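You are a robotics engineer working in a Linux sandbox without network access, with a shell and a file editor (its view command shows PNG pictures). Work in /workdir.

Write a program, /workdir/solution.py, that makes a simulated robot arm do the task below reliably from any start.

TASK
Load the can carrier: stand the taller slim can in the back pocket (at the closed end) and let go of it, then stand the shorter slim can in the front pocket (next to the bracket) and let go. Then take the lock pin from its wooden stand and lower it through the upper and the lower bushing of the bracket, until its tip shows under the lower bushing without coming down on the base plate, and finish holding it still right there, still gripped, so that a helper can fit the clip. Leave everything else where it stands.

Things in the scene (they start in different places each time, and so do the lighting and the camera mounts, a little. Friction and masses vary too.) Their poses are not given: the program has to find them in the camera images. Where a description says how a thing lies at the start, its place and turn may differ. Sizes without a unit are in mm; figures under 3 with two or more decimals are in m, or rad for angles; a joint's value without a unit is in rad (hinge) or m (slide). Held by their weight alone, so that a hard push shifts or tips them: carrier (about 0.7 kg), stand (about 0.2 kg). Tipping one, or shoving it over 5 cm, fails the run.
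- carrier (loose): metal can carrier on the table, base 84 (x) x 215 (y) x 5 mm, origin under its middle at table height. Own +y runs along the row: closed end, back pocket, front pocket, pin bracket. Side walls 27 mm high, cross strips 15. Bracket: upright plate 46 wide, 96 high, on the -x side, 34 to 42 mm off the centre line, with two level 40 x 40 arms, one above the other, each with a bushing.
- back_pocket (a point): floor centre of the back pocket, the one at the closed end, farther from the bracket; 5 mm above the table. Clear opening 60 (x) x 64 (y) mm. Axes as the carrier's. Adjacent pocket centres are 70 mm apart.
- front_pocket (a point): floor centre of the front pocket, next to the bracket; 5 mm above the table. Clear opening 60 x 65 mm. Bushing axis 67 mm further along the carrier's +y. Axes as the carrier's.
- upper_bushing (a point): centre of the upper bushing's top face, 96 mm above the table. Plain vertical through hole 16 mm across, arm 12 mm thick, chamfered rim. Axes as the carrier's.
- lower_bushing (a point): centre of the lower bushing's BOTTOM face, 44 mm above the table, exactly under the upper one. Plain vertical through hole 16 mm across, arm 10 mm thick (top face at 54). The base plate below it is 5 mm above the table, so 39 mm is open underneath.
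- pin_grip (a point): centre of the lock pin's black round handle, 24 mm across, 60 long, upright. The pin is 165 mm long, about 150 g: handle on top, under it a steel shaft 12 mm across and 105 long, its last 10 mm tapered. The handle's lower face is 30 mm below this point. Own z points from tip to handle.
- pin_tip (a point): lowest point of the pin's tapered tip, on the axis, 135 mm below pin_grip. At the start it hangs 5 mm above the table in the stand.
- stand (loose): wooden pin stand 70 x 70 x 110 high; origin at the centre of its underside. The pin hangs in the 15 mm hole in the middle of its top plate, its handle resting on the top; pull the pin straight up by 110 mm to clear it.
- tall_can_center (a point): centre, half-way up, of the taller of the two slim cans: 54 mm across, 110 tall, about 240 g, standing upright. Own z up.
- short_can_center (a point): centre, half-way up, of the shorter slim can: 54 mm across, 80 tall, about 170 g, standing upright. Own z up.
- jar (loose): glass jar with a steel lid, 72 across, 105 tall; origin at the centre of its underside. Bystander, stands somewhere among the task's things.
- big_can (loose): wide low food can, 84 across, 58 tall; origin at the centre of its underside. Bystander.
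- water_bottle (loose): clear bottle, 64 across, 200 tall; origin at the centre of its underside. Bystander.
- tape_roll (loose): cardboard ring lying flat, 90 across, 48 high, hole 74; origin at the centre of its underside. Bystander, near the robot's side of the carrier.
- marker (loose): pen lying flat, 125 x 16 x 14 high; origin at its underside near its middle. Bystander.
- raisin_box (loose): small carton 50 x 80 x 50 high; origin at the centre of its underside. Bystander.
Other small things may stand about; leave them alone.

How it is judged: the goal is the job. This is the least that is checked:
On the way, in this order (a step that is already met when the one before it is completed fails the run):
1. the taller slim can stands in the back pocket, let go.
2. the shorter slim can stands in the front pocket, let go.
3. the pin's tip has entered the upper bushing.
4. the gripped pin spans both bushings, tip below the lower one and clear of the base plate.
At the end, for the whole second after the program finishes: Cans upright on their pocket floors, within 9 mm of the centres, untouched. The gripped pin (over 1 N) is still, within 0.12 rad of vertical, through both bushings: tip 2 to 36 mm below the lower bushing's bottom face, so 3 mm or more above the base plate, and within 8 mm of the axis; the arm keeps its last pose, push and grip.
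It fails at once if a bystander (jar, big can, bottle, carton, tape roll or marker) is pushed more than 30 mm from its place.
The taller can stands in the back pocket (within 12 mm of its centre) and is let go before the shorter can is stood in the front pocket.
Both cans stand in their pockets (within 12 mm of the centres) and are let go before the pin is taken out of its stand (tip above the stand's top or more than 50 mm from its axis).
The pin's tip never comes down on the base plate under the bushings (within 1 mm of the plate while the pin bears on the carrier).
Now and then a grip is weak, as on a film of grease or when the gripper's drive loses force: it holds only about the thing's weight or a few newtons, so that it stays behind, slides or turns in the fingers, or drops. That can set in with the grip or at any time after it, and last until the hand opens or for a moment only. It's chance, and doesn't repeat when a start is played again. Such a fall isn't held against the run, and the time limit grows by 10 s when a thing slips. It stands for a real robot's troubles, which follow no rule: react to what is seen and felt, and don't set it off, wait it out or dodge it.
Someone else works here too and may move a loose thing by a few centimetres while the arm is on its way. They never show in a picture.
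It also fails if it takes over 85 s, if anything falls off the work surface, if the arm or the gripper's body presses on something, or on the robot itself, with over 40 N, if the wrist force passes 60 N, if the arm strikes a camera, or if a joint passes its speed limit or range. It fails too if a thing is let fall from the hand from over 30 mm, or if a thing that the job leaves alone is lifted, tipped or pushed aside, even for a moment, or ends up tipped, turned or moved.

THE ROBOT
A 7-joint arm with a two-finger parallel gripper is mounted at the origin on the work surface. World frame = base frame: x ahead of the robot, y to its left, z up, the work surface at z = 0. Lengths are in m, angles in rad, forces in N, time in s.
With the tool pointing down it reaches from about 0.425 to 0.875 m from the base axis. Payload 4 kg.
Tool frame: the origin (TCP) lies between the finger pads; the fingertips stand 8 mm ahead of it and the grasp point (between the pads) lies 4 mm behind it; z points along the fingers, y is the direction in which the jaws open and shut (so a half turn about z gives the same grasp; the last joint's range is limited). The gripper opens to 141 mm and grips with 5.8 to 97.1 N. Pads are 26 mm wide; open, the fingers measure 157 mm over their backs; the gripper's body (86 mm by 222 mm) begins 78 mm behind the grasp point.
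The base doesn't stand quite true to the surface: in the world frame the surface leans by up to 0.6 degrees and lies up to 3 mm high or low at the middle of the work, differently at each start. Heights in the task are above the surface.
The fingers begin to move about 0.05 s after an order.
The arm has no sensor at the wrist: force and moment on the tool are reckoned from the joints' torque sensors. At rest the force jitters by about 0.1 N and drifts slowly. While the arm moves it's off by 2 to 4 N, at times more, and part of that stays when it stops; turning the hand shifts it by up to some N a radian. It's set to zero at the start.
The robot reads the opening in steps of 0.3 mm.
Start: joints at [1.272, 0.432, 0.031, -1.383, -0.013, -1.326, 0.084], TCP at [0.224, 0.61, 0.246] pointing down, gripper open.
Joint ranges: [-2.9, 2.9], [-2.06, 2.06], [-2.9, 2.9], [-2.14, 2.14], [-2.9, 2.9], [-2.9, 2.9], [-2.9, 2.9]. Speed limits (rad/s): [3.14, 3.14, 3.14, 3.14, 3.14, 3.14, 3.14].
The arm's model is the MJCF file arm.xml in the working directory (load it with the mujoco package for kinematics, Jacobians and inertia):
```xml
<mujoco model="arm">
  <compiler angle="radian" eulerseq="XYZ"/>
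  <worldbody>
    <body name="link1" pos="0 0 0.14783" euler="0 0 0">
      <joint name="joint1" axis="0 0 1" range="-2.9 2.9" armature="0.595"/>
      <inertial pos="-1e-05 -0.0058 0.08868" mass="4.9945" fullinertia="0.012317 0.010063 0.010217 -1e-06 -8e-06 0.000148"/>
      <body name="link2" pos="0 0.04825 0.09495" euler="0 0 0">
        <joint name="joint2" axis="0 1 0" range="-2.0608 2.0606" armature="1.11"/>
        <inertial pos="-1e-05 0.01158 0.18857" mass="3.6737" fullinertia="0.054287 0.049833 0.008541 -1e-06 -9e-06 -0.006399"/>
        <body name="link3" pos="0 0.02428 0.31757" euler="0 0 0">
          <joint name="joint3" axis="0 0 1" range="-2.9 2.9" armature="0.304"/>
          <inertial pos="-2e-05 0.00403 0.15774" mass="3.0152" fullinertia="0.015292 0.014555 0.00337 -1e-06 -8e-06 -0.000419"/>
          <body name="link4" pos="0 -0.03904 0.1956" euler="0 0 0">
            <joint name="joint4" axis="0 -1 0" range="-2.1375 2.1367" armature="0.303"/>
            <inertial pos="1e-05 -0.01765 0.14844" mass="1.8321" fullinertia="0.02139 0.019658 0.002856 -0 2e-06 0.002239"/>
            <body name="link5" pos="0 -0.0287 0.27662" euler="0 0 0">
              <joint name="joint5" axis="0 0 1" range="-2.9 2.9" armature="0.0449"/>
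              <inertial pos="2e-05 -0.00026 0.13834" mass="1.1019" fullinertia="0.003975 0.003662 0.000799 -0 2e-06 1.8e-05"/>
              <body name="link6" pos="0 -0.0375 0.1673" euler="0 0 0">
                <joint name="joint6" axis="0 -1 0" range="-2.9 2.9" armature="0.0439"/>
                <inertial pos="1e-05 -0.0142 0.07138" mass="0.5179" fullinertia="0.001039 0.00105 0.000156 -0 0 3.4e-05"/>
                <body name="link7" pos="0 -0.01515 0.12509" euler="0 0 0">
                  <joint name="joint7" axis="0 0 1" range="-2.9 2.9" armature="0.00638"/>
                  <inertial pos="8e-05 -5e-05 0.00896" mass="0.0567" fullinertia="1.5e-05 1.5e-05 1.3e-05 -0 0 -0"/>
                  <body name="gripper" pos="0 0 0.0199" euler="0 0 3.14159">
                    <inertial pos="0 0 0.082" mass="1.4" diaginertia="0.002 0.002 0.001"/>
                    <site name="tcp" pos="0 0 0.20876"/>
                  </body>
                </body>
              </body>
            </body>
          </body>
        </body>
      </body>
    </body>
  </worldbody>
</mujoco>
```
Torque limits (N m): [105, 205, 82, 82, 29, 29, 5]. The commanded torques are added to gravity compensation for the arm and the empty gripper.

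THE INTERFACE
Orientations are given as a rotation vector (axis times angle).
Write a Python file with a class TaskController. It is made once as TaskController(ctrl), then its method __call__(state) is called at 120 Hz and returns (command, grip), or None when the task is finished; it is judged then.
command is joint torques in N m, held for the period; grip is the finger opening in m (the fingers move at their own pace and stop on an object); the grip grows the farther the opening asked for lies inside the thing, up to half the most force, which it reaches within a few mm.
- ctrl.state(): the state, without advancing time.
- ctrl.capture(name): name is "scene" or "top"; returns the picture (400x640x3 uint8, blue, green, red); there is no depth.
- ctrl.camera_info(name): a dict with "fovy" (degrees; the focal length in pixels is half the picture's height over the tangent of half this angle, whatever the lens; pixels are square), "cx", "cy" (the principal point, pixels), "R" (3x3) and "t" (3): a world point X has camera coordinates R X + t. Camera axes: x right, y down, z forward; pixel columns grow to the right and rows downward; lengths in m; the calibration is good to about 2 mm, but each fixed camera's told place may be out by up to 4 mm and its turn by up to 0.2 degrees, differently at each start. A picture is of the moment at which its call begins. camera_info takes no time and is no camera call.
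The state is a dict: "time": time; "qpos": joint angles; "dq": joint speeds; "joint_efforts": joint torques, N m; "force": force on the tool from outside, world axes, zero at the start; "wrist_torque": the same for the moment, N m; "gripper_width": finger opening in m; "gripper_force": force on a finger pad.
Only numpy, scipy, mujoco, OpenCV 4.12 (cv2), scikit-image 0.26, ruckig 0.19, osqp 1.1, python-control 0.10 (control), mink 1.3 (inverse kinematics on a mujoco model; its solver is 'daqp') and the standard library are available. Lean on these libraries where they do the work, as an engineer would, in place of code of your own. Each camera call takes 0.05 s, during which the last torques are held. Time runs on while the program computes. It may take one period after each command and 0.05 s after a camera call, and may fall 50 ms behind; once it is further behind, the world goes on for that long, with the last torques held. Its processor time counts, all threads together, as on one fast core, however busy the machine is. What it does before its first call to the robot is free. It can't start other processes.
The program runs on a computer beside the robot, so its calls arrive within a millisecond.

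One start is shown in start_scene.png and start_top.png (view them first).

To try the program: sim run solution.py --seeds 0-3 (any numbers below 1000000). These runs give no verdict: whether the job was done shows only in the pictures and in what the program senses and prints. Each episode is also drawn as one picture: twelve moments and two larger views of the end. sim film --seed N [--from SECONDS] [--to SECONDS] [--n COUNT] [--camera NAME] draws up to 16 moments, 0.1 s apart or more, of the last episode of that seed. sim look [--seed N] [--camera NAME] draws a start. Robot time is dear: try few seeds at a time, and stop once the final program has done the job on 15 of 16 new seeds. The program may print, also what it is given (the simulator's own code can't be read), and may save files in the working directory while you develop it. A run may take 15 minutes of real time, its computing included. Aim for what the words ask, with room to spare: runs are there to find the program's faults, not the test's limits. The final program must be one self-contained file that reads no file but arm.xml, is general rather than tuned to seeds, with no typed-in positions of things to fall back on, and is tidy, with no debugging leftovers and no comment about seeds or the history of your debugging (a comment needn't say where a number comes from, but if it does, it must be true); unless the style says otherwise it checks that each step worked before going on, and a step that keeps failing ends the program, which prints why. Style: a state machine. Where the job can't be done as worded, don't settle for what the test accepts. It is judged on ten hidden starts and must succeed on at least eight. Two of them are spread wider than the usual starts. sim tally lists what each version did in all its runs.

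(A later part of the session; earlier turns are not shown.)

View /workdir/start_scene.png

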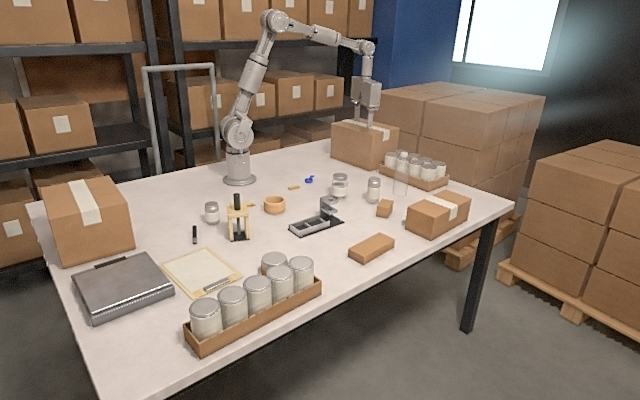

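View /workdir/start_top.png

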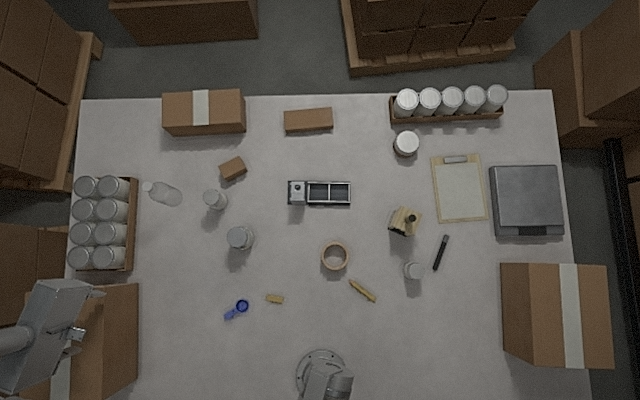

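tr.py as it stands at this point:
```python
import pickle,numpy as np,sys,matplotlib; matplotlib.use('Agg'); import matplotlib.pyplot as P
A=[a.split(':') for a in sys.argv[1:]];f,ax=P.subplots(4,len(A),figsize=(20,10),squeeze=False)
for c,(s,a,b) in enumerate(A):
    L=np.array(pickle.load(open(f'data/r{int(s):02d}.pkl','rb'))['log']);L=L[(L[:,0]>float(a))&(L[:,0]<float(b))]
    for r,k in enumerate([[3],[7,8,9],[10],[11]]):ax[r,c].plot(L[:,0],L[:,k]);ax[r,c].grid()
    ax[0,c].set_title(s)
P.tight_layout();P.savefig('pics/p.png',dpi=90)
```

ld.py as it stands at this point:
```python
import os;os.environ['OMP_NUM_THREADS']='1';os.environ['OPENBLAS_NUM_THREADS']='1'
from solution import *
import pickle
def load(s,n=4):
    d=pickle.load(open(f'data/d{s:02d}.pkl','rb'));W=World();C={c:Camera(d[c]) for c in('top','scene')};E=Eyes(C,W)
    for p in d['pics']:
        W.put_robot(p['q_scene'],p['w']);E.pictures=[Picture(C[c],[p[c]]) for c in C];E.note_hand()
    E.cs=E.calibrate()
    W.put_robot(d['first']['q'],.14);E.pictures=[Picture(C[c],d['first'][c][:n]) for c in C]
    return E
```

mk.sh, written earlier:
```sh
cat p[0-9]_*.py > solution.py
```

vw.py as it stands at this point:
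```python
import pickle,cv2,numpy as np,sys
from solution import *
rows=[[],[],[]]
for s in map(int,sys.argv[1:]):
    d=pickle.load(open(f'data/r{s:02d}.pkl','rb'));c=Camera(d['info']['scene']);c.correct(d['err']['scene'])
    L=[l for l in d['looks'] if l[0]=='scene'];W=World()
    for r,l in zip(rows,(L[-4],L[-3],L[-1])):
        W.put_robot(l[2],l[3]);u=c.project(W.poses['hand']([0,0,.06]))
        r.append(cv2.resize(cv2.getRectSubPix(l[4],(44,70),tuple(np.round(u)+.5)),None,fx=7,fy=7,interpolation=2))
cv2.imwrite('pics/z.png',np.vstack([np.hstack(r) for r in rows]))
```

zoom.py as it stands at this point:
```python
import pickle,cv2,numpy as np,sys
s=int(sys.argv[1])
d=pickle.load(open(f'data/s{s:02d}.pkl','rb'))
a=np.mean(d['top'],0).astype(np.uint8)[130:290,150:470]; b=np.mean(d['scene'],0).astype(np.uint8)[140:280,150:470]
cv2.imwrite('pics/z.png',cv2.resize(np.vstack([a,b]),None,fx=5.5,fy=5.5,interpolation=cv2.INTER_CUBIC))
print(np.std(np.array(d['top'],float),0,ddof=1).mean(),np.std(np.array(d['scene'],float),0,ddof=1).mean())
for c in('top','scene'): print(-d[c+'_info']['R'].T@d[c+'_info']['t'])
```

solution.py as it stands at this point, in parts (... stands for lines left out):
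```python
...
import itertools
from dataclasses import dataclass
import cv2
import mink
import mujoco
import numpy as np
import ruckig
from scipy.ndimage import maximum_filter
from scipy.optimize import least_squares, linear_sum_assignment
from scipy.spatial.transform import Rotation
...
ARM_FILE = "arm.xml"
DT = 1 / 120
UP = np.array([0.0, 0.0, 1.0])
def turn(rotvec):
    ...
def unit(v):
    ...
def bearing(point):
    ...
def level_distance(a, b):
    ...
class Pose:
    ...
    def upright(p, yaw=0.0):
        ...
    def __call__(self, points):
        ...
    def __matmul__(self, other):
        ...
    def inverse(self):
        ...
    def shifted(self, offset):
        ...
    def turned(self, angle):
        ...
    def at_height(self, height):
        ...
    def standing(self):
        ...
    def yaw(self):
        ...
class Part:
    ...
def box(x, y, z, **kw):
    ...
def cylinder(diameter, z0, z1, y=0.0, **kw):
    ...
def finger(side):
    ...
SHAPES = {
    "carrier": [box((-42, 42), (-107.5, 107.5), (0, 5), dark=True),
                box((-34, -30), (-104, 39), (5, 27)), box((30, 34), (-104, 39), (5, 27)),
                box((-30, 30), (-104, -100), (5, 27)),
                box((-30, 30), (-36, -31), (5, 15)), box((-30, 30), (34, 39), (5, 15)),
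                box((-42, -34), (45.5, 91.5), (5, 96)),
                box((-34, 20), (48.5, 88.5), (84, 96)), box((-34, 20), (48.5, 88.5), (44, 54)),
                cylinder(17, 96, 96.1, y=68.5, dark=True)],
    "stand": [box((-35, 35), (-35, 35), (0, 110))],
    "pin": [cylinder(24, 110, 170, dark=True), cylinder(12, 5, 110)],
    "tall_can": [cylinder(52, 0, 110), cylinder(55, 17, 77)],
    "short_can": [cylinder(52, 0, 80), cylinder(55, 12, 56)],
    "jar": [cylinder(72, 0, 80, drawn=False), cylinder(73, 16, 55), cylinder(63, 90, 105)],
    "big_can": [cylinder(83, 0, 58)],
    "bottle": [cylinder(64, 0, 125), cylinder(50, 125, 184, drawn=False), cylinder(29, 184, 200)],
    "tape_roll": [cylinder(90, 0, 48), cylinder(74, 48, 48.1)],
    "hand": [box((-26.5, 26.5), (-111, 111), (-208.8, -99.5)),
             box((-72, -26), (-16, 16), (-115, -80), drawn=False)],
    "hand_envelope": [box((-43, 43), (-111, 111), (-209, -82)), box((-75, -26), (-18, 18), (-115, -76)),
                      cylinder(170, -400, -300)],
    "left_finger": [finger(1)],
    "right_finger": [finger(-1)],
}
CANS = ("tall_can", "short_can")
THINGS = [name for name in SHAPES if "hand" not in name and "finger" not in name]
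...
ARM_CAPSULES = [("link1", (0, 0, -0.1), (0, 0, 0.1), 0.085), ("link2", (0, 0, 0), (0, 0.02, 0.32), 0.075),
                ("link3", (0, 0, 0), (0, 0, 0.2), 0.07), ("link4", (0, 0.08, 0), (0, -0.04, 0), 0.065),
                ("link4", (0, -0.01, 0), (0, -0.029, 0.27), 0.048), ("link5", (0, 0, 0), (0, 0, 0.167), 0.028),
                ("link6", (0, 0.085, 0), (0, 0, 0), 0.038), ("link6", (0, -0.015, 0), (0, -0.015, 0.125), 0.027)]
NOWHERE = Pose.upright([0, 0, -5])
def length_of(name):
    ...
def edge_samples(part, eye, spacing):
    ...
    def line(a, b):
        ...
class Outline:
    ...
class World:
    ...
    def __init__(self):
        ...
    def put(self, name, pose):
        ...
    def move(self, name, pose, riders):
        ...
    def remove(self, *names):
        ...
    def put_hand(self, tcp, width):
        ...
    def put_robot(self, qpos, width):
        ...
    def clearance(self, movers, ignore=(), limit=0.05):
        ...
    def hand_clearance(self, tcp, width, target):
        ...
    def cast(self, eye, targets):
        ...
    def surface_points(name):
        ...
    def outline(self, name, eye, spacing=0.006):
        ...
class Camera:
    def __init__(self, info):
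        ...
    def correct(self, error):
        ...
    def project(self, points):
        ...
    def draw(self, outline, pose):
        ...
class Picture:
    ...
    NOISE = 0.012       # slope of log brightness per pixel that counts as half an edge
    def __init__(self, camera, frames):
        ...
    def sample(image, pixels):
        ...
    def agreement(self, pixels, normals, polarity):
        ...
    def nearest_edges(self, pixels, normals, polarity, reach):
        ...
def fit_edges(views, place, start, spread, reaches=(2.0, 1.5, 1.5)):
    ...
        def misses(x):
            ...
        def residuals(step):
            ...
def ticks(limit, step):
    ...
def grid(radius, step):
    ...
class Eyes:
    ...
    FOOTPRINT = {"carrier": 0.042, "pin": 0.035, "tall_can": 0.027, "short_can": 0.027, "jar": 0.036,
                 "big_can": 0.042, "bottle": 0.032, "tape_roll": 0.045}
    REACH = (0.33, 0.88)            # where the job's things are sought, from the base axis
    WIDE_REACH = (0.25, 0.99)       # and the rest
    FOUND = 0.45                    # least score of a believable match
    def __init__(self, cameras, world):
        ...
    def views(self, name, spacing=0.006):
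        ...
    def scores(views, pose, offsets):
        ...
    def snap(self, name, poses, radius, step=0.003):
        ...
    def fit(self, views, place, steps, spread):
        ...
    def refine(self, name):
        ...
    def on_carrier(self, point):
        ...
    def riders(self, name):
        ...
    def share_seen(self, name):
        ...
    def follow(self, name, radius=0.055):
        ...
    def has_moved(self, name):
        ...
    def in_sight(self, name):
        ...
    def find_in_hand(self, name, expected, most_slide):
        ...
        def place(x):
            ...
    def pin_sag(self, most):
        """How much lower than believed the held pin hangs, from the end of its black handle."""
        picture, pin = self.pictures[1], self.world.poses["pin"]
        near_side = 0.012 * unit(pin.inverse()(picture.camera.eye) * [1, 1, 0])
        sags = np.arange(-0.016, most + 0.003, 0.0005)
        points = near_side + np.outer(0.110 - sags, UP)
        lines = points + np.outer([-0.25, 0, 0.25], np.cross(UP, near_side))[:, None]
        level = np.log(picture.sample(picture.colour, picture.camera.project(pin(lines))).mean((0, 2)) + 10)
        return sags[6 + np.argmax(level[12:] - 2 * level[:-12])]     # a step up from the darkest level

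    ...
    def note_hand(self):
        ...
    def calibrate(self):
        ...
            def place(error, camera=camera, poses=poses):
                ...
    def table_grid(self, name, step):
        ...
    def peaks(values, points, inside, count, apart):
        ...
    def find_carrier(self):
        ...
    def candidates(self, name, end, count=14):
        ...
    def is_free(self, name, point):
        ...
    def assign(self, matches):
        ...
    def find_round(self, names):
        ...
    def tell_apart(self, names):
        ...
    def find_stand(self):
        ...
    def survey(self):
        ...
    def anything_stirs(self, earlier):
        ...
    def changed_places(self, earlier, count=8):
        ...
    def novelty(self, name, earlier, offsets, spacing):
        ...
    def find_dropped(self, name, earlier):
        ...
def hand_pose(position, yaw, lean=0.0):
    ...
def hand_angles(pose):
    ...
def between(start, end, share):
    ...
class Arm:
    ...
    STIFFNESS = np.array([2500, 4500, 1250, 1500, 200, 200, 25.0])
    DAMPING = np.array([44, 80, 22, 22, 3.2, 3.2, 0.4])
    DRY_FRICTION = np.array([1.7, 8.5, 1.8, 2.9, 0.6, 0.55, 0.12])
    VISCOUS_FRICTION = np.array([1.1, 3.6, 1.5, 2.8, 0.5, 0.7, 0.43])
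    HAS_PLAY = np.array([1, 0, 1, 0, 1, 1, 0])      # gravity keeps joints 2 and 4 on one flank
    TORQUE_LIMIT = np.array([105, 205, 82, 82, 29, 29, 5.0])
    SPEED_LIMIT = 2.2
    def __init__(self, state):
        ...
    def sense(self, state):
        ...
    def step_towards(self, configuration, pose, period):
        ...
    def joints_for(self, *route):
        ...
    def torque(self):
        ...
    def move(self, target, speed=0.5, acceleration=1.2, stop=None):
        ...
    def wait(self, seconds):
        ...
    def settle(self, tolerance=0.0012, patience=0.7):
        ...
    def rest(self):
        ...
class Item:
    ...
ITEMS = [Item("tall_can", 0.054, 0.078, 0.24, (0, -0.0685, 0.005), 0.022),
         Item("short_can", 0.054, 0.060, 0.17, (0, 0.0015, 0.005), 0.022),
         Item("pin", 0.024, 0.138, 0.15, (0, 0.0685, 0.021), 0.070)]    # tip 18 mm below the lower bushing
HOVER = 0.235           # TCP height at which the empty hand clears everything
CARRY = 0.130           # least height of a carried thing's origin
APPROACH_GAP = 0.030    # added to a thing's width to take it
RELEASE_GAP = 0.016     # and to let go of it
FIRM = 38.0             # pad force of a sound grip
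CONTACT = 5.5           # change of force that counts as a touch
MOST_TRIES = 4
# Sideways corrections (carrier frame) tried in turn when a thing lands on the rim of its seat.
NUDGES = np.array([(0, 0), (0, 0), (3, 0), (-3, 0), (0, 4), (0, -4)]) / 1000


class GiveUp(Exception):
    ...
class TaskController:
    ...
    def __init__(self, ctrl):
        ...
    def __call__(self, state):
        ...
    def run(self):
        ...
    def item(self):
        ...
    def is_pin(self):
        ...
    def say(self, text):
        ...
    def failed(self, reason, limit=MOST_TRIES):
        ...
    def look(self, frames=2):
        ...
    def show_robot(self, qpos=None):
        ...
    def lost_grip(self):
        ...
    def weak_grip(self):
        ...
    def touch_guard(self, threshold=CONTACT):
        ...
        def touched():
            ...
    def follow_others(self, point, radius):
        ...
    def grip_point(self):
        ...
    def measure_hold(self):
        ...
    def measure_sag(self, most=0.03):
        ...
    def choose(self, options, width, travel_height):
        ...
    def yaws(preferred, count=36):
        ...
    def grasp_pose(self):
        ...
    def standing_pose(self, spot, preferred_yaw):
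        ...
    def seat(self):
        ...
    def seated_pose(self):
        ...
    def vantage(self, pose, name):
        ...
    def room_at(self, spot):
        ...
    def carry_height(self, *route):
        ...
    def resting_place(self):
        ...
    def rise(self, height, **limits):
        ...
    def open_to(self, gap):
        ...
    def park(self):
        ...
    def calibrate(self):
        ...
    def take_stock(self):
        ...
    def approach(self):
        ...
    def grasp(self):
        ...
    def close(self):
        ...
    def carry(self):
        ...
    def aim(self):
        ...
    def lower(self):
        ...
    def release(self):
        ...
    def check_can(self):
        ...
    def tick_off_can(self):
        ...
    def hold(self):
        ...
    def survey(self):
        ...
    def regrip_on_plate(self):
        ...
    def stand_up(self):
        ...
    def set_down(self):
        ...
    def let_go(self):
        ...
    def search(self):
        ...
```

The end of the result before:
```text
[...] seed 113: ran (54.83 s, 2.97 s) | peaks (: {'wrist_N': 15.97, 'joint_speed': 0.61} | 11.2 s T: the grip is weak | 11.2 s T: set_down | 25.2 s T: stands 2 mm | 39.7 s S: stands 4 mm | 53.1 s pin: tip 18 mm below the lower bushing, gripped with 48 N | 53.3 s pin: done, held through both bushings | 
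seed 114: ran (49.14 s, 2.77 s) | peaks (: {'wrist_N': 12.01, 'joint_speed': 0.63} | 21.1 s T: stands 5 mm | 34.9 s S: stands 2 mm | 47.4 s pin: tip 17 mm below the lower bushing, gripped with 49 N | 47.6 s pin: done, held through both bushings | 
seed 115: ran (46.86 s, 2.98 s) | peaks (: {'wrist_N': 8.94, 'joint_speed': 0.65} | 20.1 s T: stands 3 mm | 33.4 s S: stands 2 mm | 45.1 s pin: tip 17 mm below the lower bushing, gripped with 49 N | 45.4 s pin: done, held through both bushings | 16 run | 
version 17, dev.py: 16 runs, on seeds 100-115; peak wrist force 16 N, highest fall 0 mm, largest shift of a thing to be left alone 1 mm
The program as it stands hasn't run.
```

```bash
cd /workdir; cat > ve.py <<'E'
import pickle,cv2,numpy as np,sys
from solution import *
o=[]
for s in range(int(sys.argv[1]),int(sys.argv[2])):
    d=pickle.load(open(f'data/r{s:02d}.pkl','rb'));c=Camera(d['info']['scene']);c.correct(d['err']['scene'])
    L=[l for l in d['looks'] if l[0]=='scene'][-4:];u=c.project(Pose(*L[-1][5]['carrier'])([0,0,.085]))
    im=cv2.resize(cv2.getRectSubPix(np.mean([l[4] for l in L],0).astype(np.uint8),(76,72),tuple(np.round(u)+.5)),None,fx=6,fy=6,interpolation=2);cv2.putText(im,str(s),(5,20),0,.7,(0,0,255),2);o.append(im)
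    G=np.array(d['log']);print(s,'tcp z-carrier %.1f'%((G[-1,3]-L[-1][5]['carrier'][0][2])*1e3),'motion last .2s %.2f mm'%(np.ptp(G[-24:,1:4],axis=0).max()*1e3),'F',G[-1,7:10].round(1))
cv2.imwrite('pics/z.png',np.vstack([np.hstack(o[i:i+4]) for i in range(0,len(o),4)]))
E
python ve.py 100 116; python tr.py 101:39:50 102:37:50 110:38:48 108:36:46
```

View /workdir/pics/z.png

View /workdir/pics/p.png

```text
100 tcp z-carrier 159.3 motion last .2s 0.16 mm F [-0.4  1.4  1.2]
101 tcp z-carrier 155.5 motion last .2s 0.04 mm F [-1.4  0.8  1.2]
102 tcp z-carrier 153.7 motion last .2s 0.05 mm F [ 0.3  0.4 -1. ]
103 tcp z-carrier 158.0 motion last .2s 0.03 mm F [-1.1  0.3 -0.1]
104 tcp z-carrier 158.3 motion last .2s 0.05 mm F [-0.   0.8 -1. ]
105 tcp z-carrier 156.3 motion last .2s 0.04 mm F [ 0.7 -1.1  2.3]
106 tcp z-carrier 163.2 motion last .2s 0.15 mm F [ 0.5 -1.4  0.4]
107 tcp z-carrier 159.2 motion last .2s 0.03 mm F [-0.3 -0.2 -1.2]
108 tcp z-carrier 152.1 motion last .2s 0.09 mm F [ 2.  -3.4  0.7]
109 tcp z-carrier 157.1 motion last .2s 0.03 mm F [ 5.1 -0.   1.2]
110 tcp z-carrier 157.1 motion last .2s 0.08 mm F [-0.3 -0.3 -2.1]
111 tcp z-carrier 158.4 motion last .2s 0.04 mm F [ 0.2 -2.5  0.6]
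112 tcp z-carrier 155.7 motion last .2s 0.12 mm F [ 2.5 -3.   0.6]
113 tcp z-carrier 157.1 motion last .2s 0.03 mm F [-3.9 -2.1  2.4]
114 tcp z-carrier 154.2 motion last .2s 0.05 mm F [ 0.9 -0.6 -0.7]
115 tcp z-carrier 155.6 motion last .2s 0.04 mm F [ 2.1  1.  -0.4]
```

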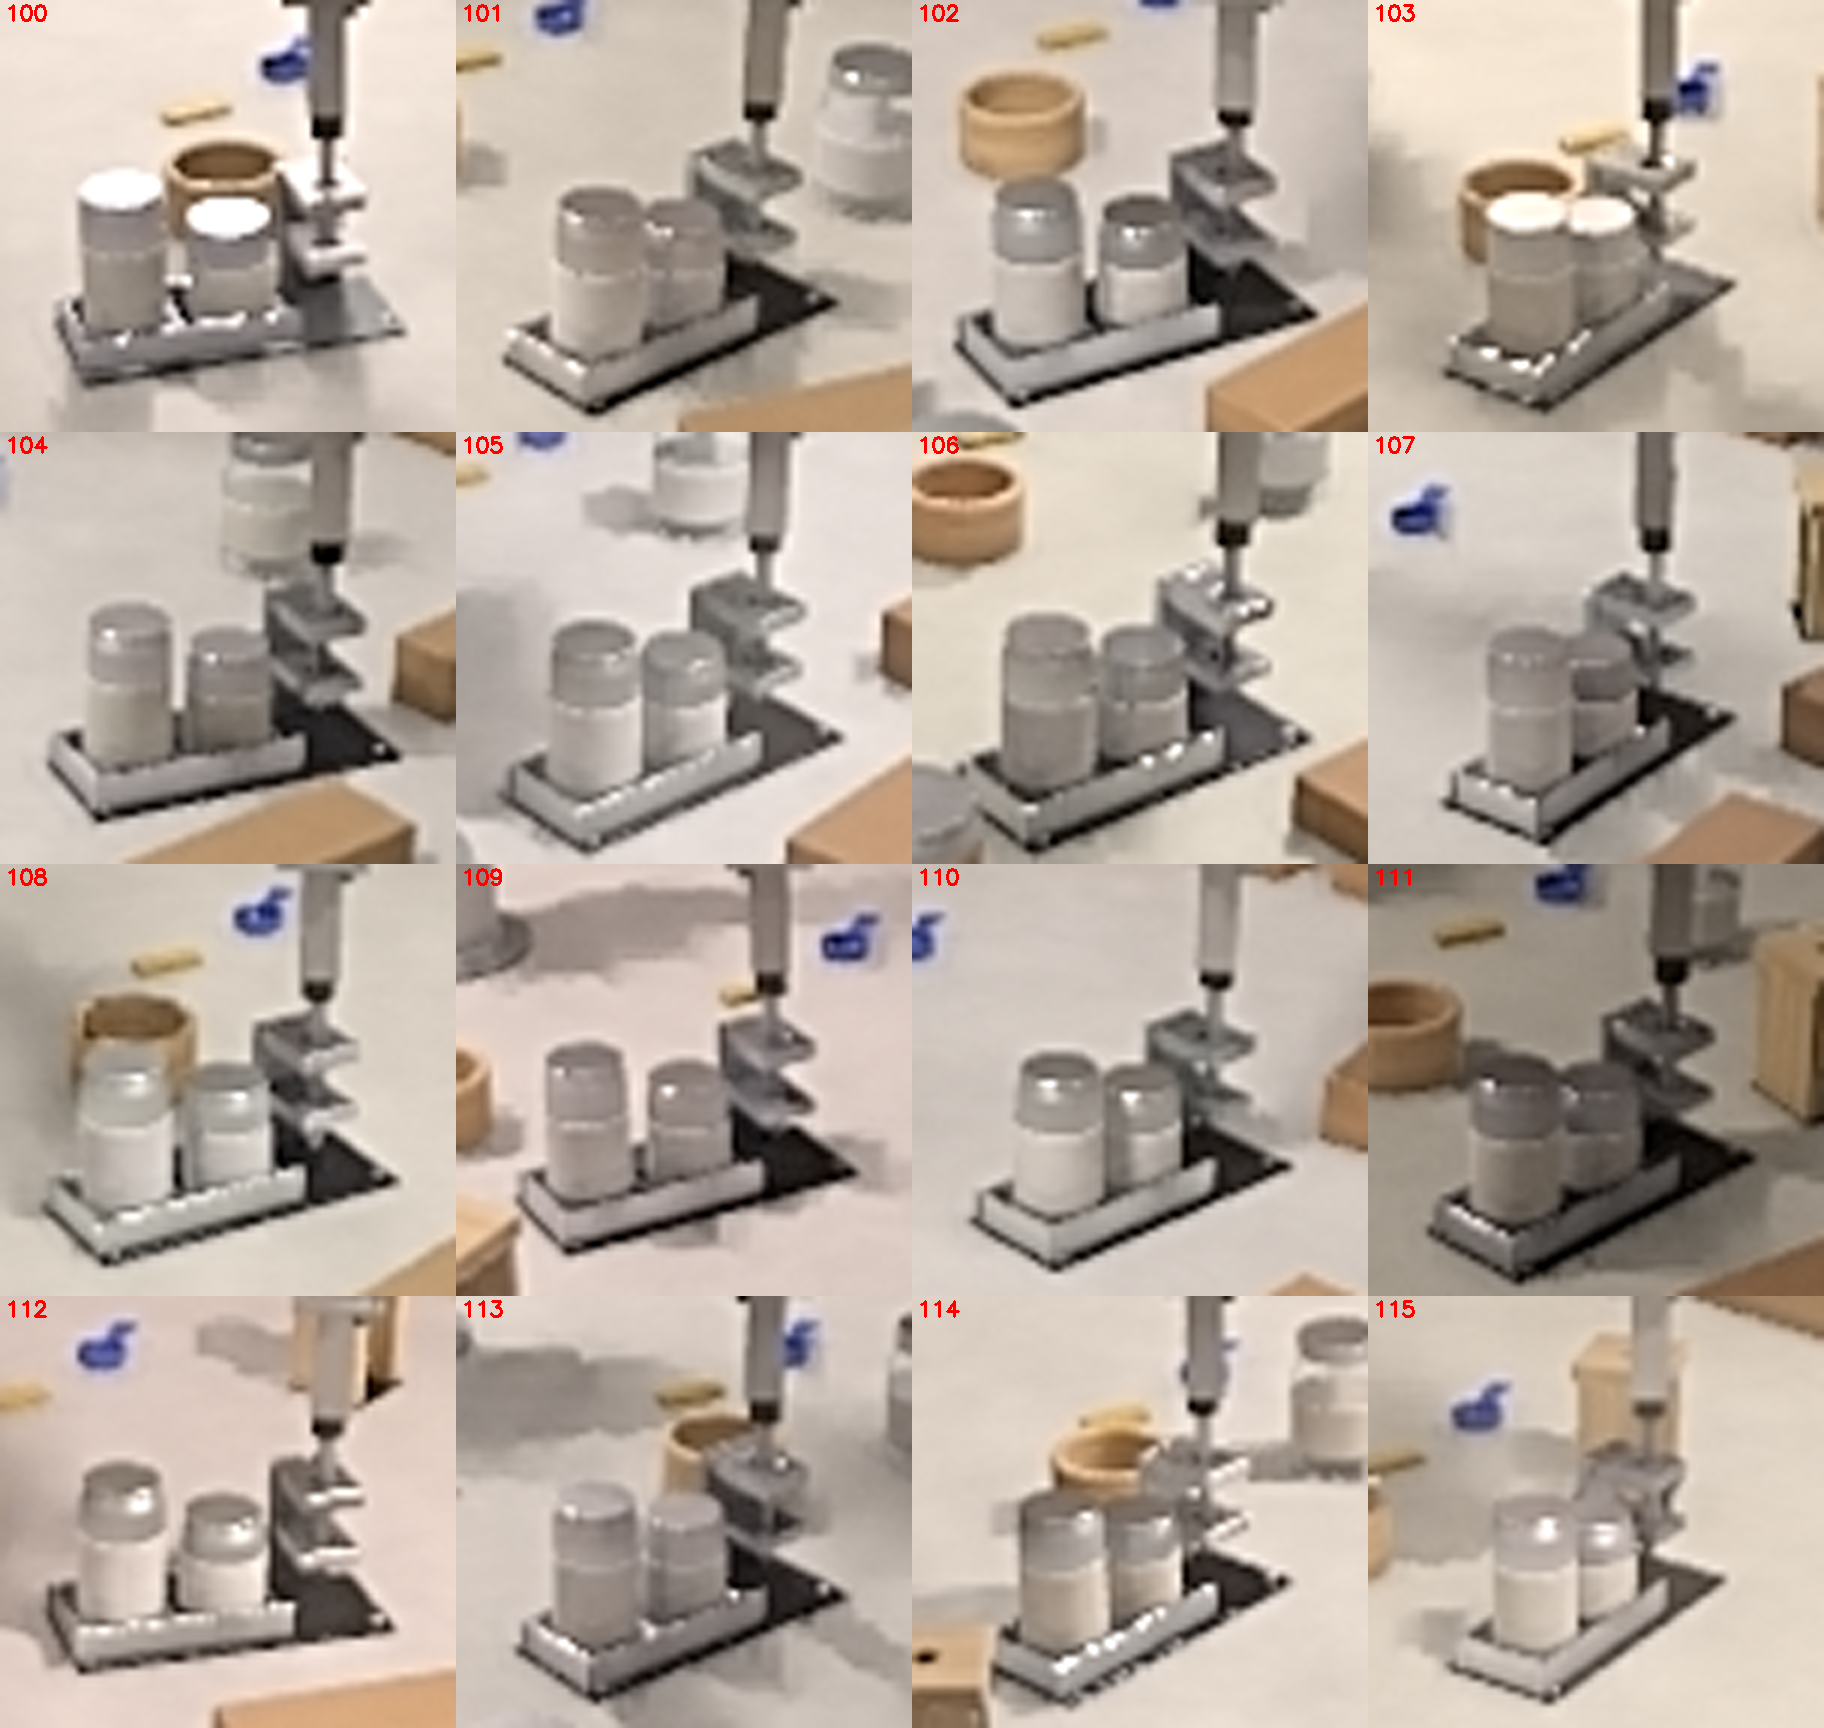

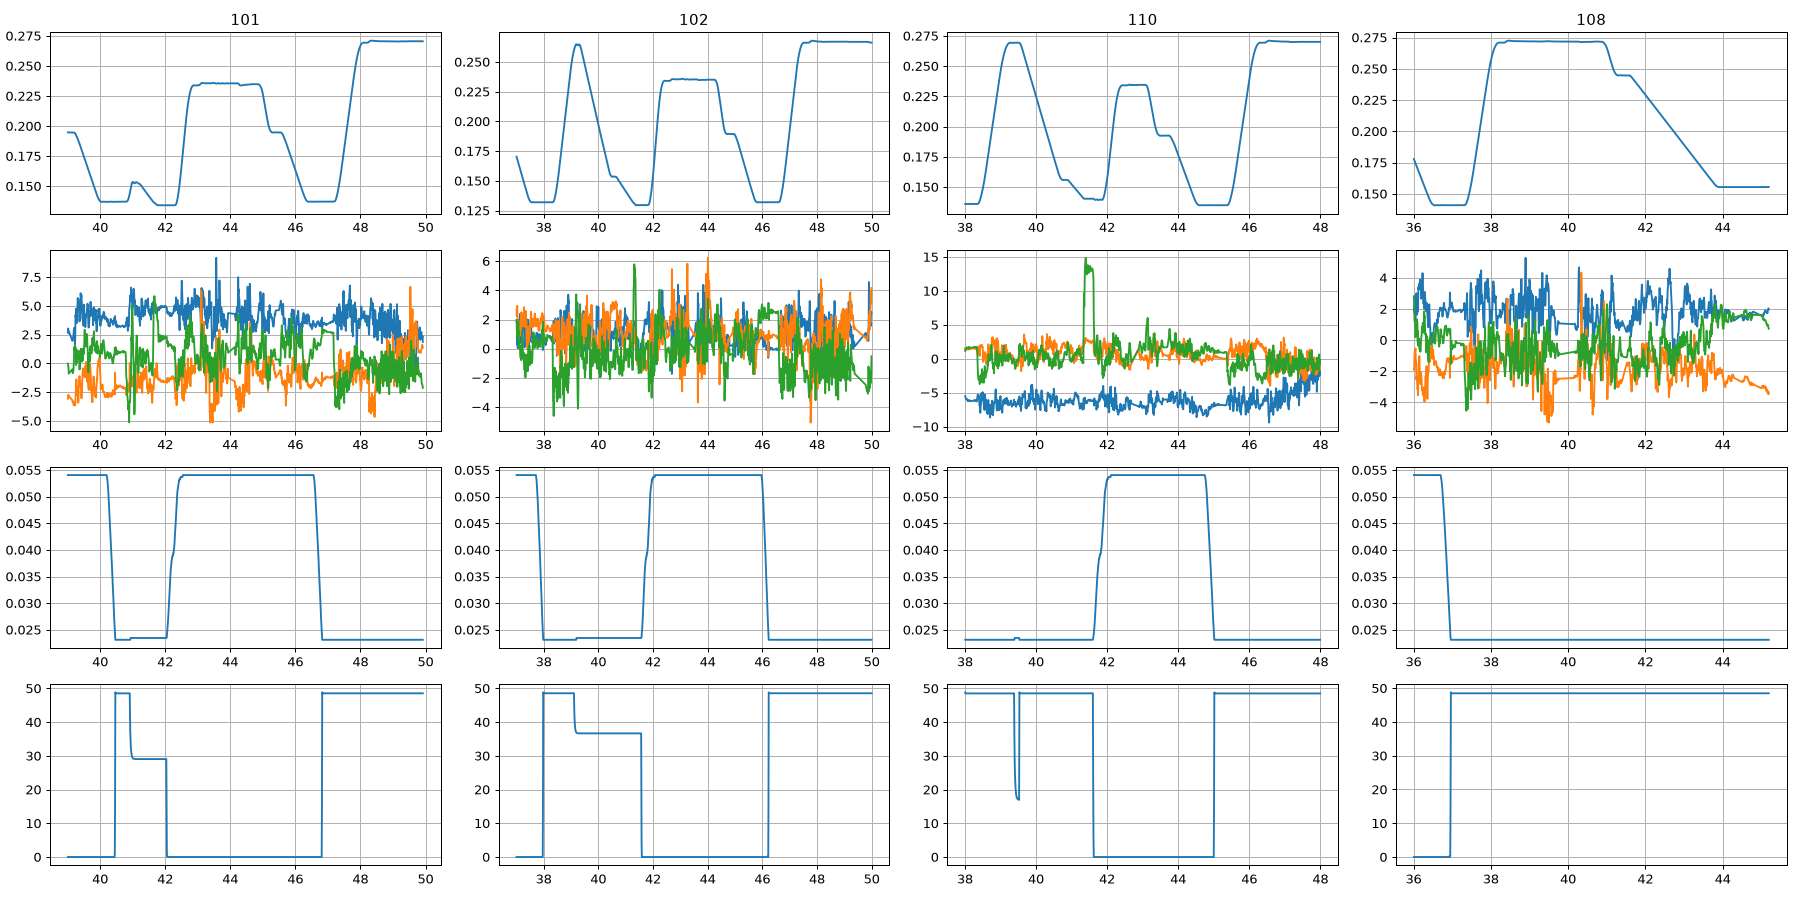

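```bash
cd /workdir; python - <<'E'
t=open('p3_eyes.py').read()
a=t.index("        return sags[6 +");b=t.index("\n",a)
t=t[:a]+'''        rise = level[12:] - level[:-12]
        rough = np.argmax(rise - level[:-12])       # a step up from the darkest level
        return sags[6 + np.argmax(np.where(abs(np.arange(len(rise)) - rough) <= 10, rise, -np.inf))]'''+t[b:]
open('p3_eyes.py','w').write(t)
E
sed -i 's/^FIRM = 38.0  /FIRM = 44.0  /; s/# pad force of a sound grip/# least pad force of a sound grip/' p5_task.py; sh mk.sh; python - <<'E'
from ld import *
np.set_printoptions(precision=1,suppress=True)
for s in range(100,116):
    d=pickle.load(open(f'data/r{s:02d}.pkl','rb'));C={c:Camera(d['info'][c]) for c in('top','scene')}
    for c in C:C[c].correct(d['err'][c])
    W=World();E=Eyes(C,W);o=[]
    for l in [l for l in d['looks'] if l[0]=='scene'][-7:]:
        W.put_robot(l[2],l[3]);W.put('pin',Pose.upright(W.poses['hand'].p-.138*UP));E.pictures=[None,Picture(C['scene'],[l[4]])];o.append(E.pin_sag(.023)*1e3)
    G=np.array(d['log']);f=G[:,11];print(s,np.array(o),'ticks with 1<f<47.5:',((f>1)&(f<47.5)).sum())
E
cat solution.py | sed -n '/^class Eyes/,/^# ----.* arm/p'; awk 'length>120' solution.py; python -m pyflakes solution.py
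```

```text
100 [-2.  -2.  -0.5 -2.  -2.  -2.  -2. ] ticks with 1<f<47.5: 5
101 [-2.5 -2.5 -4.5 -4.5 -5.  -5.  -4.5] ticks with 1<f<47.5: 148
102 [-4.5 -4.5 -5.  -5.  -5.  -5.  -5. ] ticks with 1<f<47.5: 307
103 [-1.5 -1.5 -1.  -1.5 -1.5 -1.5 -1.5] ticks with 1<f<47.5: 7
104 [-2.  -2.  -1.5 -2.  -2.  -2.  -2. ] ticks with 1<f<47.5: 9
105 [-3.5 -3.5 -3.  -4.  -4.5 -4.  -4. ] ticks with 1<f<47.5: 7
106 [2.  2.  3.5 1.  1.  1.  1. ] ticks with 1<f<47.5: 6
107 [ 0.5 -1.5 -0.5  0.   0.   0.   0. ] ticks with 1<f<47.5: 77
108 [-2.  -2.  -3.5 -1.  -1.5 -1.5 -1.5] ticks with 1<f<47.5: 6
109 [-3.5 -3.5 -2.  -2.5 -2.5 -2.5 -2.5] ticks with 1<f<47.5: 9
110 [-2.5 -3.  -2.5 -5.  -4.  -3.5 -3.5] ticks with 1<f<47.5: 29
111 [-0.5  0.5  1.   0.5  0.5  0.5  0.5] ticks with 1<f<47.5: 6
112 [-2.  -2.  -3.5 -2.5 -4.5 -4.5 -4.5] ticks with 1<f<47.5: 8
113 [-1. -1. -2. -2. -2. -2. -2.] ticks with 1<f<47.5: 79
114 [-3.5 -3.5 -5.  -5.  -5.  -5.  -5. ] ticks with 1<f<47.5: 6
115 [-1.5 -3.  -4.  -4.  -4.  -4.  -4. ] ticks with 1<f<47.5: 8
class Eyes:
    """Finds things in the latest pair of pictures and keeps the World up to date."""
    FOOTPRINT = {"carrier": 0.042, "pin": 0.035, "tall_can": 0.027, "short_can": 0.027, "jar": 0.036,
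                 "big_can": 0.042, "bottle": 0.032, "tape_roll": 0.045}
    REACH = (0.33, 0.88)            # where the job's things are sought, from the base axis
    WIDE_REACH = (0.25, 0.99)       # and the rest
    FOUND = 0.45                    # least score of a believable match

    def __init__(self, cameras, world):
        self.cameras = cameras
        self.world = world
        self.pictures = []
        self.hand_views = {name: [] for name in cameras}

    def views(self, name, spacing=0.006):
        """The pictures in which a thing shows, each with its outline there."""
        pairs = [(picture, self.world.outline(name, picture.camera.eye, spacing)) for picture in self.pictures]
        return [(picture, outline) for picture, outline in pairs if len(outline.points)]

    @staticmethod
    def scores(views, pose, offsets):
        """Mean edge agreement for each offset from pose; a camera that sees little counts for little."""
        total, weight = np.zeros(len(offsets)), 1e-9
        for picture, outline in views:
            camera = picture.camera
            local = (camera.view(pose(outline.points)).astype(np.float32)
                     + (offsets @ camera.view.R.T).astype(np.float32)[:, None])
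            pixels = local[..., :2] * (camera.focal / local[..., 2:]) + camera.principal.astype(np.float32)
            count = len(outline.points)
            total += picture.agreement(pixels, camera.draw(outline, pose)[1], outline.polarity) / (count + 20)
            weight += count / (count + 20)
        return total / max(weight, 0.6)

    def snap(self, name, poses, radius, step=0.003):
        """Put a thing at the best match within radius of any of the poses; returns the score."""
        offsets, found = grid(radius, step), []
        for pose in poses:
            self.world.put(name, pose)
            scores = self.scores(self.views(name, 0.009), pose, offsets)
            found.append((scores.max(), pose.shifted(offsets[scores.argmax()])))
        score, pose = max(found, key=lambda match: match[0])
        self.world.put(name, pose)
        return score

    def fit(self, views, place, steps, spread):
        """The parameters of place(x) that match best: three shifts, then a turn.  steps gives the
        values to try for each, spread how far each is expected from zero.  Returns score and pose."""
        shifts = np.array(list(itertools.product(*steps[:3])))
        axes = np.array([place(np.eye(4)[i]).p - place(np.zeros(4)).p for i in range(3)])
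        doubt = np.minimum(0.03 * ((shifts / spread[:3]) ** 2).sum(1), 0.15)
        found = []
        for angle in steps[3]:
            scores = self.scores(views, place(np.array([0, 0, 0, angle])), shifts @ axes) - doubt
            found.append((scores.max() - min(0.03 * (angle / spread[3]) ** 2, 0.15), [*shifts[scores.argmax()], angle]))
        x = np.array(max(found)[1])
        pose = place(fit_edges(views, lambda x: [place(x)] * len(views), x, np.maximum(spread, abs(x))))
        return self.scores(views, pose, np.zeros((1, 3)))[0], pose

    def refine(self, name):
        """Fit the pose of a thing that rests on the table to a fraction of a pixel; returns the score."""
        start, views = self.world.poses[name], self.views(name, 0.004)
        if not views:
            return 0.0
        both = min(len(outline.points) for _, outline in views) > 20 and len(views) == 2
        round_thing = start.standing and name not in ("carrier", "stand")
        spread = np.array([0.01, 0.01, 0.004 if both else 0.001, 1e-6 if round_thing else 0.05])
        steps = [ticks(0.004, 0.002), ticks(0.004, 0.002), ticks(0.006 if both else 0, 0.002), [0]]
        score, pose = self.fit(views, lambda x: start.shifted(x[:3]).turned(x[3]), steps, spread)
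        self.world.put(name, pose)
        return score

    def on_carrier(self, point):
        return "carrier" in self.world.poses and (abs(self.world.poses["carrier"].inverse()(point)[:2]) < (0.05, 0.115)).all()

    def riders(self, name):
        """What goes along when a thing is pushed."""
        poses = self.world.poses
        if name == "carrier":
            return [can for can in CANS if can in poses and poses[can].p[2] < 0.02 and self.on_carrier(poses[can].p)]
        return ["stand"] if name == "pin" and level_distance(poses["pin"].p, poses["stand"].p) < 0.01 else []

    def share_seen(self, name):
        """How much of a thing the top camera sees."""
        eye = self.cameras["top"].eye
        hits, _ = self.world.cast(eye, self.world.poses[name](self.world.surface_points(name)))
        return np.isin(hits, self.world.geoms[name]).mean()

    def follow(self, name, radius=0.055):
        """Find a thing again near where it was.  Returns whether it is believed found;
        if not, its pose stays."""
        old = self.world.poses[name]
        views, offsets = self.views(name, 0.009), grid(radius, 0.003)
        doubt = 0.15 * np.minimum(1, np.linalg.norm(offsets, axis=1) / 0.015)       # most things stay put
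        found = []
        for angle in ticks(0.3 if name == "carrier" or not old.standing else 0, 0.05):
            scores = self.scores(views, old.turned(angle), offsets) - doubt
            found.append((scores.max(), old.turned(angle).shifted(offsets[scores.argmax()])))
        riders = self.riders(name)
        self.world.move(name, max(found, key=lambda match: match[0])[1], riders)
        score = self.refine(name)
        # The scene camera alone is poor at depth: it is believed only about a clear move.
        unmoved = np.linalg.norm(self.world.poses[name].p - old.p) < 0.01 and name != "carrier"
        if score < self.FOUND or unmoved and self.share_seen(name) < 0.5:
            self.world.move(name, old, riders)
        return score >= self.FOUND

    def has_moved(self, name):
        """Whether what shows of a thing matches clearly better somewhere else."""
        offsets = grid(0.045, 0.003)
        scores = self.scores(self.views(name), self.world.poses[name], offsets)
        here = scores[np.linalg.norm(offsets, axis=1) < 0.005].max()
        return scores.max() > max(here + 0.25, self.FOUND)

    def in_sight(self, name):
        """Whether enough of a thing shows to notice a move."""
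        return sum(len(outline.points) for _, outline in self.views(name)) > 25

    def find_in_hand(self, name, expected, most_slide):
        """Score and tool-frame pose of a held thing, which between flat pads can only slide and
        swivel about the jaws' axis."""
        tcp = self.world.poses["hand"]
        across = np.cross([0, 1, 0], expected.R[:, 2])

        def place(x):
            return tcp @ Pose(x[0] * across - x[2] * expected.R[:, 2], turn([0, x[3], 0])) @ expected

        self.world.put(name, tcp @ expected)
        steps = [ticks(0.008, 0.002), [0], np.arange(-0.02, most_slide, 0.002), ticks(0.4, 0.025)]
        score, pose = self.fit(self.views(name, 0.005), place, steps, np.array([0.003, 1, 0.004, 0.015]))
        return score, tcp.inverse() @ pose

    def pin_sag(self, most):
        """How much lower than believed the held pin hangs, from the end of its black handle."""
        picture, pin = self.pictures[1], self.world.poses["pin"]
        near_side = 0.012 * unit(pin.inverse()(picture.camera.eye) * [1, 1, 0])
        sags = np.arange(-0.016, most + 0.003, 0.0005)
        points = near_side + np.outer(0.110 - sags, UP)
        lines = points + np.outer([-0.25, 0, 0.25], np.cross(UP, near_side))[:, None]
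        level = np.log(picture.sample(picture.colour, picture.camera.project(pin(lines))).mean((0, 2)) + 10)
        rise = level[12:] - level[:-12]
        rough = np.argmax(rise - level[:-12])       # a step up from the darkest level
        return sags[6 + np.argmax(np.where(abs(np.arange(len(rise)) - rough) <= 10, rise, -np.inf))]

    # ---- calibration

    def note_hand(self):
        for name, picture in zip(self.cameras, self.pictures):
            outline = self.world.outline("hand", picture.camera.eye)
            self.hand_views[name].append((picture, outline, self.world.poses["hand"]))

    def calibrate(self):
        """Correct each camera's pose so that the hand shows where the joints put it.
        Returns the poorer camera's score."""
        shifts, scores = grid(5, 0.5)[:, :2], []
        for name, camera in self.cameras.items():
            views = [view[:2] for view in self.hand_views[name]]
            poses = [view[2] for view in self.hand_views[name]]
            camera.correct(np.zeros(6))
            total = 0
            for (picture, outline), pose in zip(views, poses):
                pixels, normals = camera.draw(outline, pose)
                total = total + picture.agreement(pixels + shifts[:, None], normals, outline.polarity)
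            right, down = shifts[total.argmax()] / camera.focal

            def place(error, camera=camera, poses=poses):
                camera.correct(error)
                return poses

            fit_edges(views, place, [0, 0, 0, -down, right, 0], np.repeat([0.003, 0.002], 3))
            scores.append(total.max() / sum(len(outline.points) for _, outline in views))
        return min(scores)

    # ---- search of the whole table

    def table_grid(self, name, step):
        near, far = self.REACH if name in ("carrier", "pin", "jar", *CANS) else self.WIDE_REACH
        x, y = np.meshgrid(np.arange(0.2, 0.87, step), np.arange(-0.6, 0.6, step), indexing="ij")
        radius = np.hypot(x, y)
        height = self.world.poses["carrier"].p[2] if "carrier" in self.world.poses else 0.0
        return np.dstack([x, y, 0 * x + height]), (radius > near) & (radius < far) & ((name != "dropped") | (abs(y) < 0.53))

    @staticmethod
    def peaks(values, points, inside, count, apart):
        values = np.where(inside, values, -np.inf)
        local = inside & (values == maximum_filter(values, apart))
        return points[local][np.argsort(-values[local])[:count]]

    def find_carrier(self):
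        top = self.pictures[0]
        points, inside = self.table_grid("carrier", 0.004)
        dark = top.sample(top.colour, top.camera.project(points)).max(2)
        dark = np.clip(0.7 - dark / np.median(dark), 0, 0.3)
        offsets, found = grid(0.06, 0.004), []
        for point in self.peaks(cv2.GaussianBlur(dark, (0, 0), 10), points, inside, 3, 25):
            self.world.put("carrier", Pose.upright(point))
            views = self.views("carrier", 0.012)[:1]
            for yaw in np.arange(-np.pi, np.pi, 0.08):
                scores = self.scores(views, Pose.upright(point, yaw), offsets)
                found.append((scores.max(), Pose.upright(point + offsets[scores.argmax()], yaw)))
        best = sorted(found, key=lambda match: -match[0])[:6]
        self.snap("carrier", [pose.turned(d) for _, pose in best for d in (-0.03, 0, 0.03)],
                  0.008, 0.002)
        return self.refine("carrier")

    def candidates(self, name, end, count=14):
        """Places where both pictures show something like the upper (1) or lower (-1) end of a round thing."""
        places, inside = self.table_grid(name, 0.005)
        centre = Pose.upright(places[inside].mean(0))
        part = max(SHAPES[name], key=lambda part: end * part.centre[2] + part.size[1])
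        views = []
        for picture in self.pictures:
            points, tangents = edge_samples(part, picture.camera.eye - centre.p, 0.25 * part.size[0] + 0.003)
            height = end * points[:, 2]
            keep = height >= height.max() - (0 if picture is self.pictures[0] else 0.05)
            views.append((picture, Outline(points[keep], tangents[keep], np.zeros(keep.sum()))))
        offsets = places[inside] - centre.p
        scores = np.zeros(inside.shape)
        scores[inside] = self.scores(views[:1], centre, offsets)
        promising = inside & (scores > np.quantile(scores[inside], 0.9))
        scores[promising] += self.scores(views[1:], centre, places[promising] - centre.p)
        return self.peaks(scores, places, promising, count, 7)

    def is_free(self, name, point):
        """Whether a thing could stand at point without overlapping another."""
        if self.on_carrier(point):
            return False
        return all(level_distance(pose.p, point) > self.FOOTPRINT[name] + self.FOOTPRINT[other] - 0.004
                   for other, pose in self.world.poses.items() if other in self.FOOTPRINT and other != name)

    def assign(self, matches):
        """From (score, name, pose) matches give each name a site of its own, for the best total score."""
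        names, sites, best = sorted({name for _, name, _ in matches}), [], {}
        for score, name, pose in sorted(matches, key=lambda match: -match[0]):
            site = next((i for i, p in enumerate(sites) if np.linalg.norm(p - pose.p) < 0.056), len(sites))
            if site == len(sites):
                sites.append(pose.p)
            best.setdefault((names.index(name), site), (score, pose))
        table = np.full((len(names), len(sites) + len(names)), -1.0)
        for cell, (score, _) in best.items():
            table[cell] = score
        for cell in zip(*linear_sum_assignment(table, maximize=True)):
            if cell in best:
                self.world.put(names[cell[0]], best[cell][1])

    def find_round(self, names):
        """Find round things anywhere on the table; returns their scores."""
        self.world.remove(*names)
        matches = []
        for name in names:
            ends = (1, -1) if name == "bottle" else (1,)    # its white cap can vanish against the table
            for point in np.vstack([self.candidates(name, end) for end in ends]):
                if self.is_free(name, point):
                    matches.append((self.snap(name, [Pose.upright(point)], 0.006, 0.002), name, self.world.poses[name]))
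                    self.world.remove(name)
        self.assign(matches)
        alike = [name for name in names if name in ("tall_can", "short_can", "jar") and name in self.world.poses]
        if len(alike) > 1:
            self.tell_apart(alike)
        return {name: self.refine(name) if name in self.world.poses else 0.0 for name in names}

    def tell_apart(self, names):
        """Try each look-alike at each one's site, now that it is known what hides what."""
        sites, matches = {name: self.world.poses[name] for name in names}, []
        for name, site in itertools.product(names, repeat=2):
            self.world.remove(site)
            if name != site:
                self.world.put(site, sites[name])
            matches.append((self.snap(name, [sites[site]], 0.016, 0.002), name, self.world.poses[name]))
            for other in names:
                self.world.put(other, sites[other])
        self.assign(matches)

    def find_stand(self):
        base = self.world.poses["pin"].p
        self.snap("stand", [Pose.upright(base, yaw) for yaw in np.arange(0, np.pi / 2, 0.1)], 0.002, 0.002)
        return self.refine("stand")

    def survey(self):
        """Find everything afresh; returns each thing's score."""
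        self.world.remove(*self.FOOTPRINT, "stand")
        scores = {"carrier": self.find_carrier(), **self.find_round(["pin"]), "stand": self.find_stand()}
        scores |= self.find_round(["tall_can", "short_can", "jar", "big_can", "tape_roll"])
        return scores | self.find_round(["bottle"])

    # ---- search for a dropped thing

    def anything_stirs(self, earlier):
        """Whether the table looks different from above than a moment ago."""
        top = self.pictures[0]
        change = cv2.GaussianBlur(abs(cv2.log(top.colour + 25) - cv2.log(earlier[0].colour + 25)).mean(2), (0, 0), 2)
        places, inside = self.table_grid("dropped", 0.006)
        return top.sample(change, top.camera.project(places))[inside].max() > 0.11

    def changed_places(self, earlier, count=8):
        """Where the top picture has gained the most edges since an earlier one."""
        top = self.pictures[0]
        places, inside = self.table_grid("dropped", 0.004)
        pixels = top.camera.project(places + 0.03 * UP)
        now, then = (top.sample(np.hypot(p.gx, p.gy).mean(2), pixels) for p in (top, earlier[0]))
        gain = np.clip(now - 1.3 * cv2.dilate(then, np.ones((3, 3))) - top.NOISE, 0, 0.05)
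        return self.peaks(cv2.GaussianBlur(gain, (0, 0), 6), places, inside, count, 15)

    def novelty(self, name, earlier, offsets, spacing):
        """Like scores, but not counting edges that the earlier pictures already had."""
        pose, views = self.world.poses[name], self.views(name, spacing)
        before = [(earlier[self.pictures.index(picture)], outline) for picture, outline in views]
        return self.scores(views, pose, offsets) - 0.7 * np.maximum(self.scores(before, pose, offsets), 0)

    def find_dropped(self, name, earlier):
        """Find a thing standing or lying where the table has changed; returns the score."""
        radius, slope = (0.0105, -0.06) if name == "pin" else (0.027, 0.0)
        middle = length_of(name) / 2 * UP
        on_side = turn([0, np.pi / 2 + slope, 0])
        lying = Pose(radius * UP - on_side @ middle, on_side)
        offsets, found = grid(0.4 * length_of(name), 0.004), []
        self.world.remove(name)
        for point in self.changed_places(earlier):
            raised = UP * self.on_carrier(point)
            poses = [Pose.upright(point + 0.015 * raised, yaw) @ lying for yaw in np.arange(-np.pi, np.pi, np.pi / 16)]
            for pose in [Pose.upright(point + 0.005 * raised), *poses]:
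                self.world.put(name, pose)
                scores = self.novelty(name, earlier, offsets, 0.012)
                self.world.put(name, pose.shifted(offsets[scores.argmax()]))
                if self.world.clearance([name], ignore=["carrier", "stand"]) > -0.008:
                    found.append((scores.max(), self.world.poses[name]))
        matches = []
        for _, pose in sorted(found, key=lambda match: -match[0])[:10]:
            pivot = Pose.upright(pose(middle))
            self.snap(name, [pivot.turned(angle) @ pivot.inverse() @ pose
                             for angle in ticks(0 if pose.standing else 0.1, 0.05)], 0.006, 0.002)
            self.refine(name)
            matches.append((self.novelty(name, earlier, np.zeros((1, 3)), 0.004)[0], self.world.poses[name]))
        score, pose = max(matches, key=lambda match: match[0], default=(0.0, NOWHERE))
        self.world.put(name, pose)
        return score


# ------------------------------------------------------------------ arm
        return "carrier" in self.world.poses and (abs(self.world.poses["carrier"].inverse()(point)[:2]) < (0.05, 0.115)).all()
        return np.dstack([x, y, 0 * x + height]), (radius > near) & (radius < far) & ((name != "dropped") | (abs(y) < 0.53))
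    return hand_pose(start.p + share * (end.p - start.p), *((1 - share) * hand_angles(start) + share * hand_angles(end)))
```

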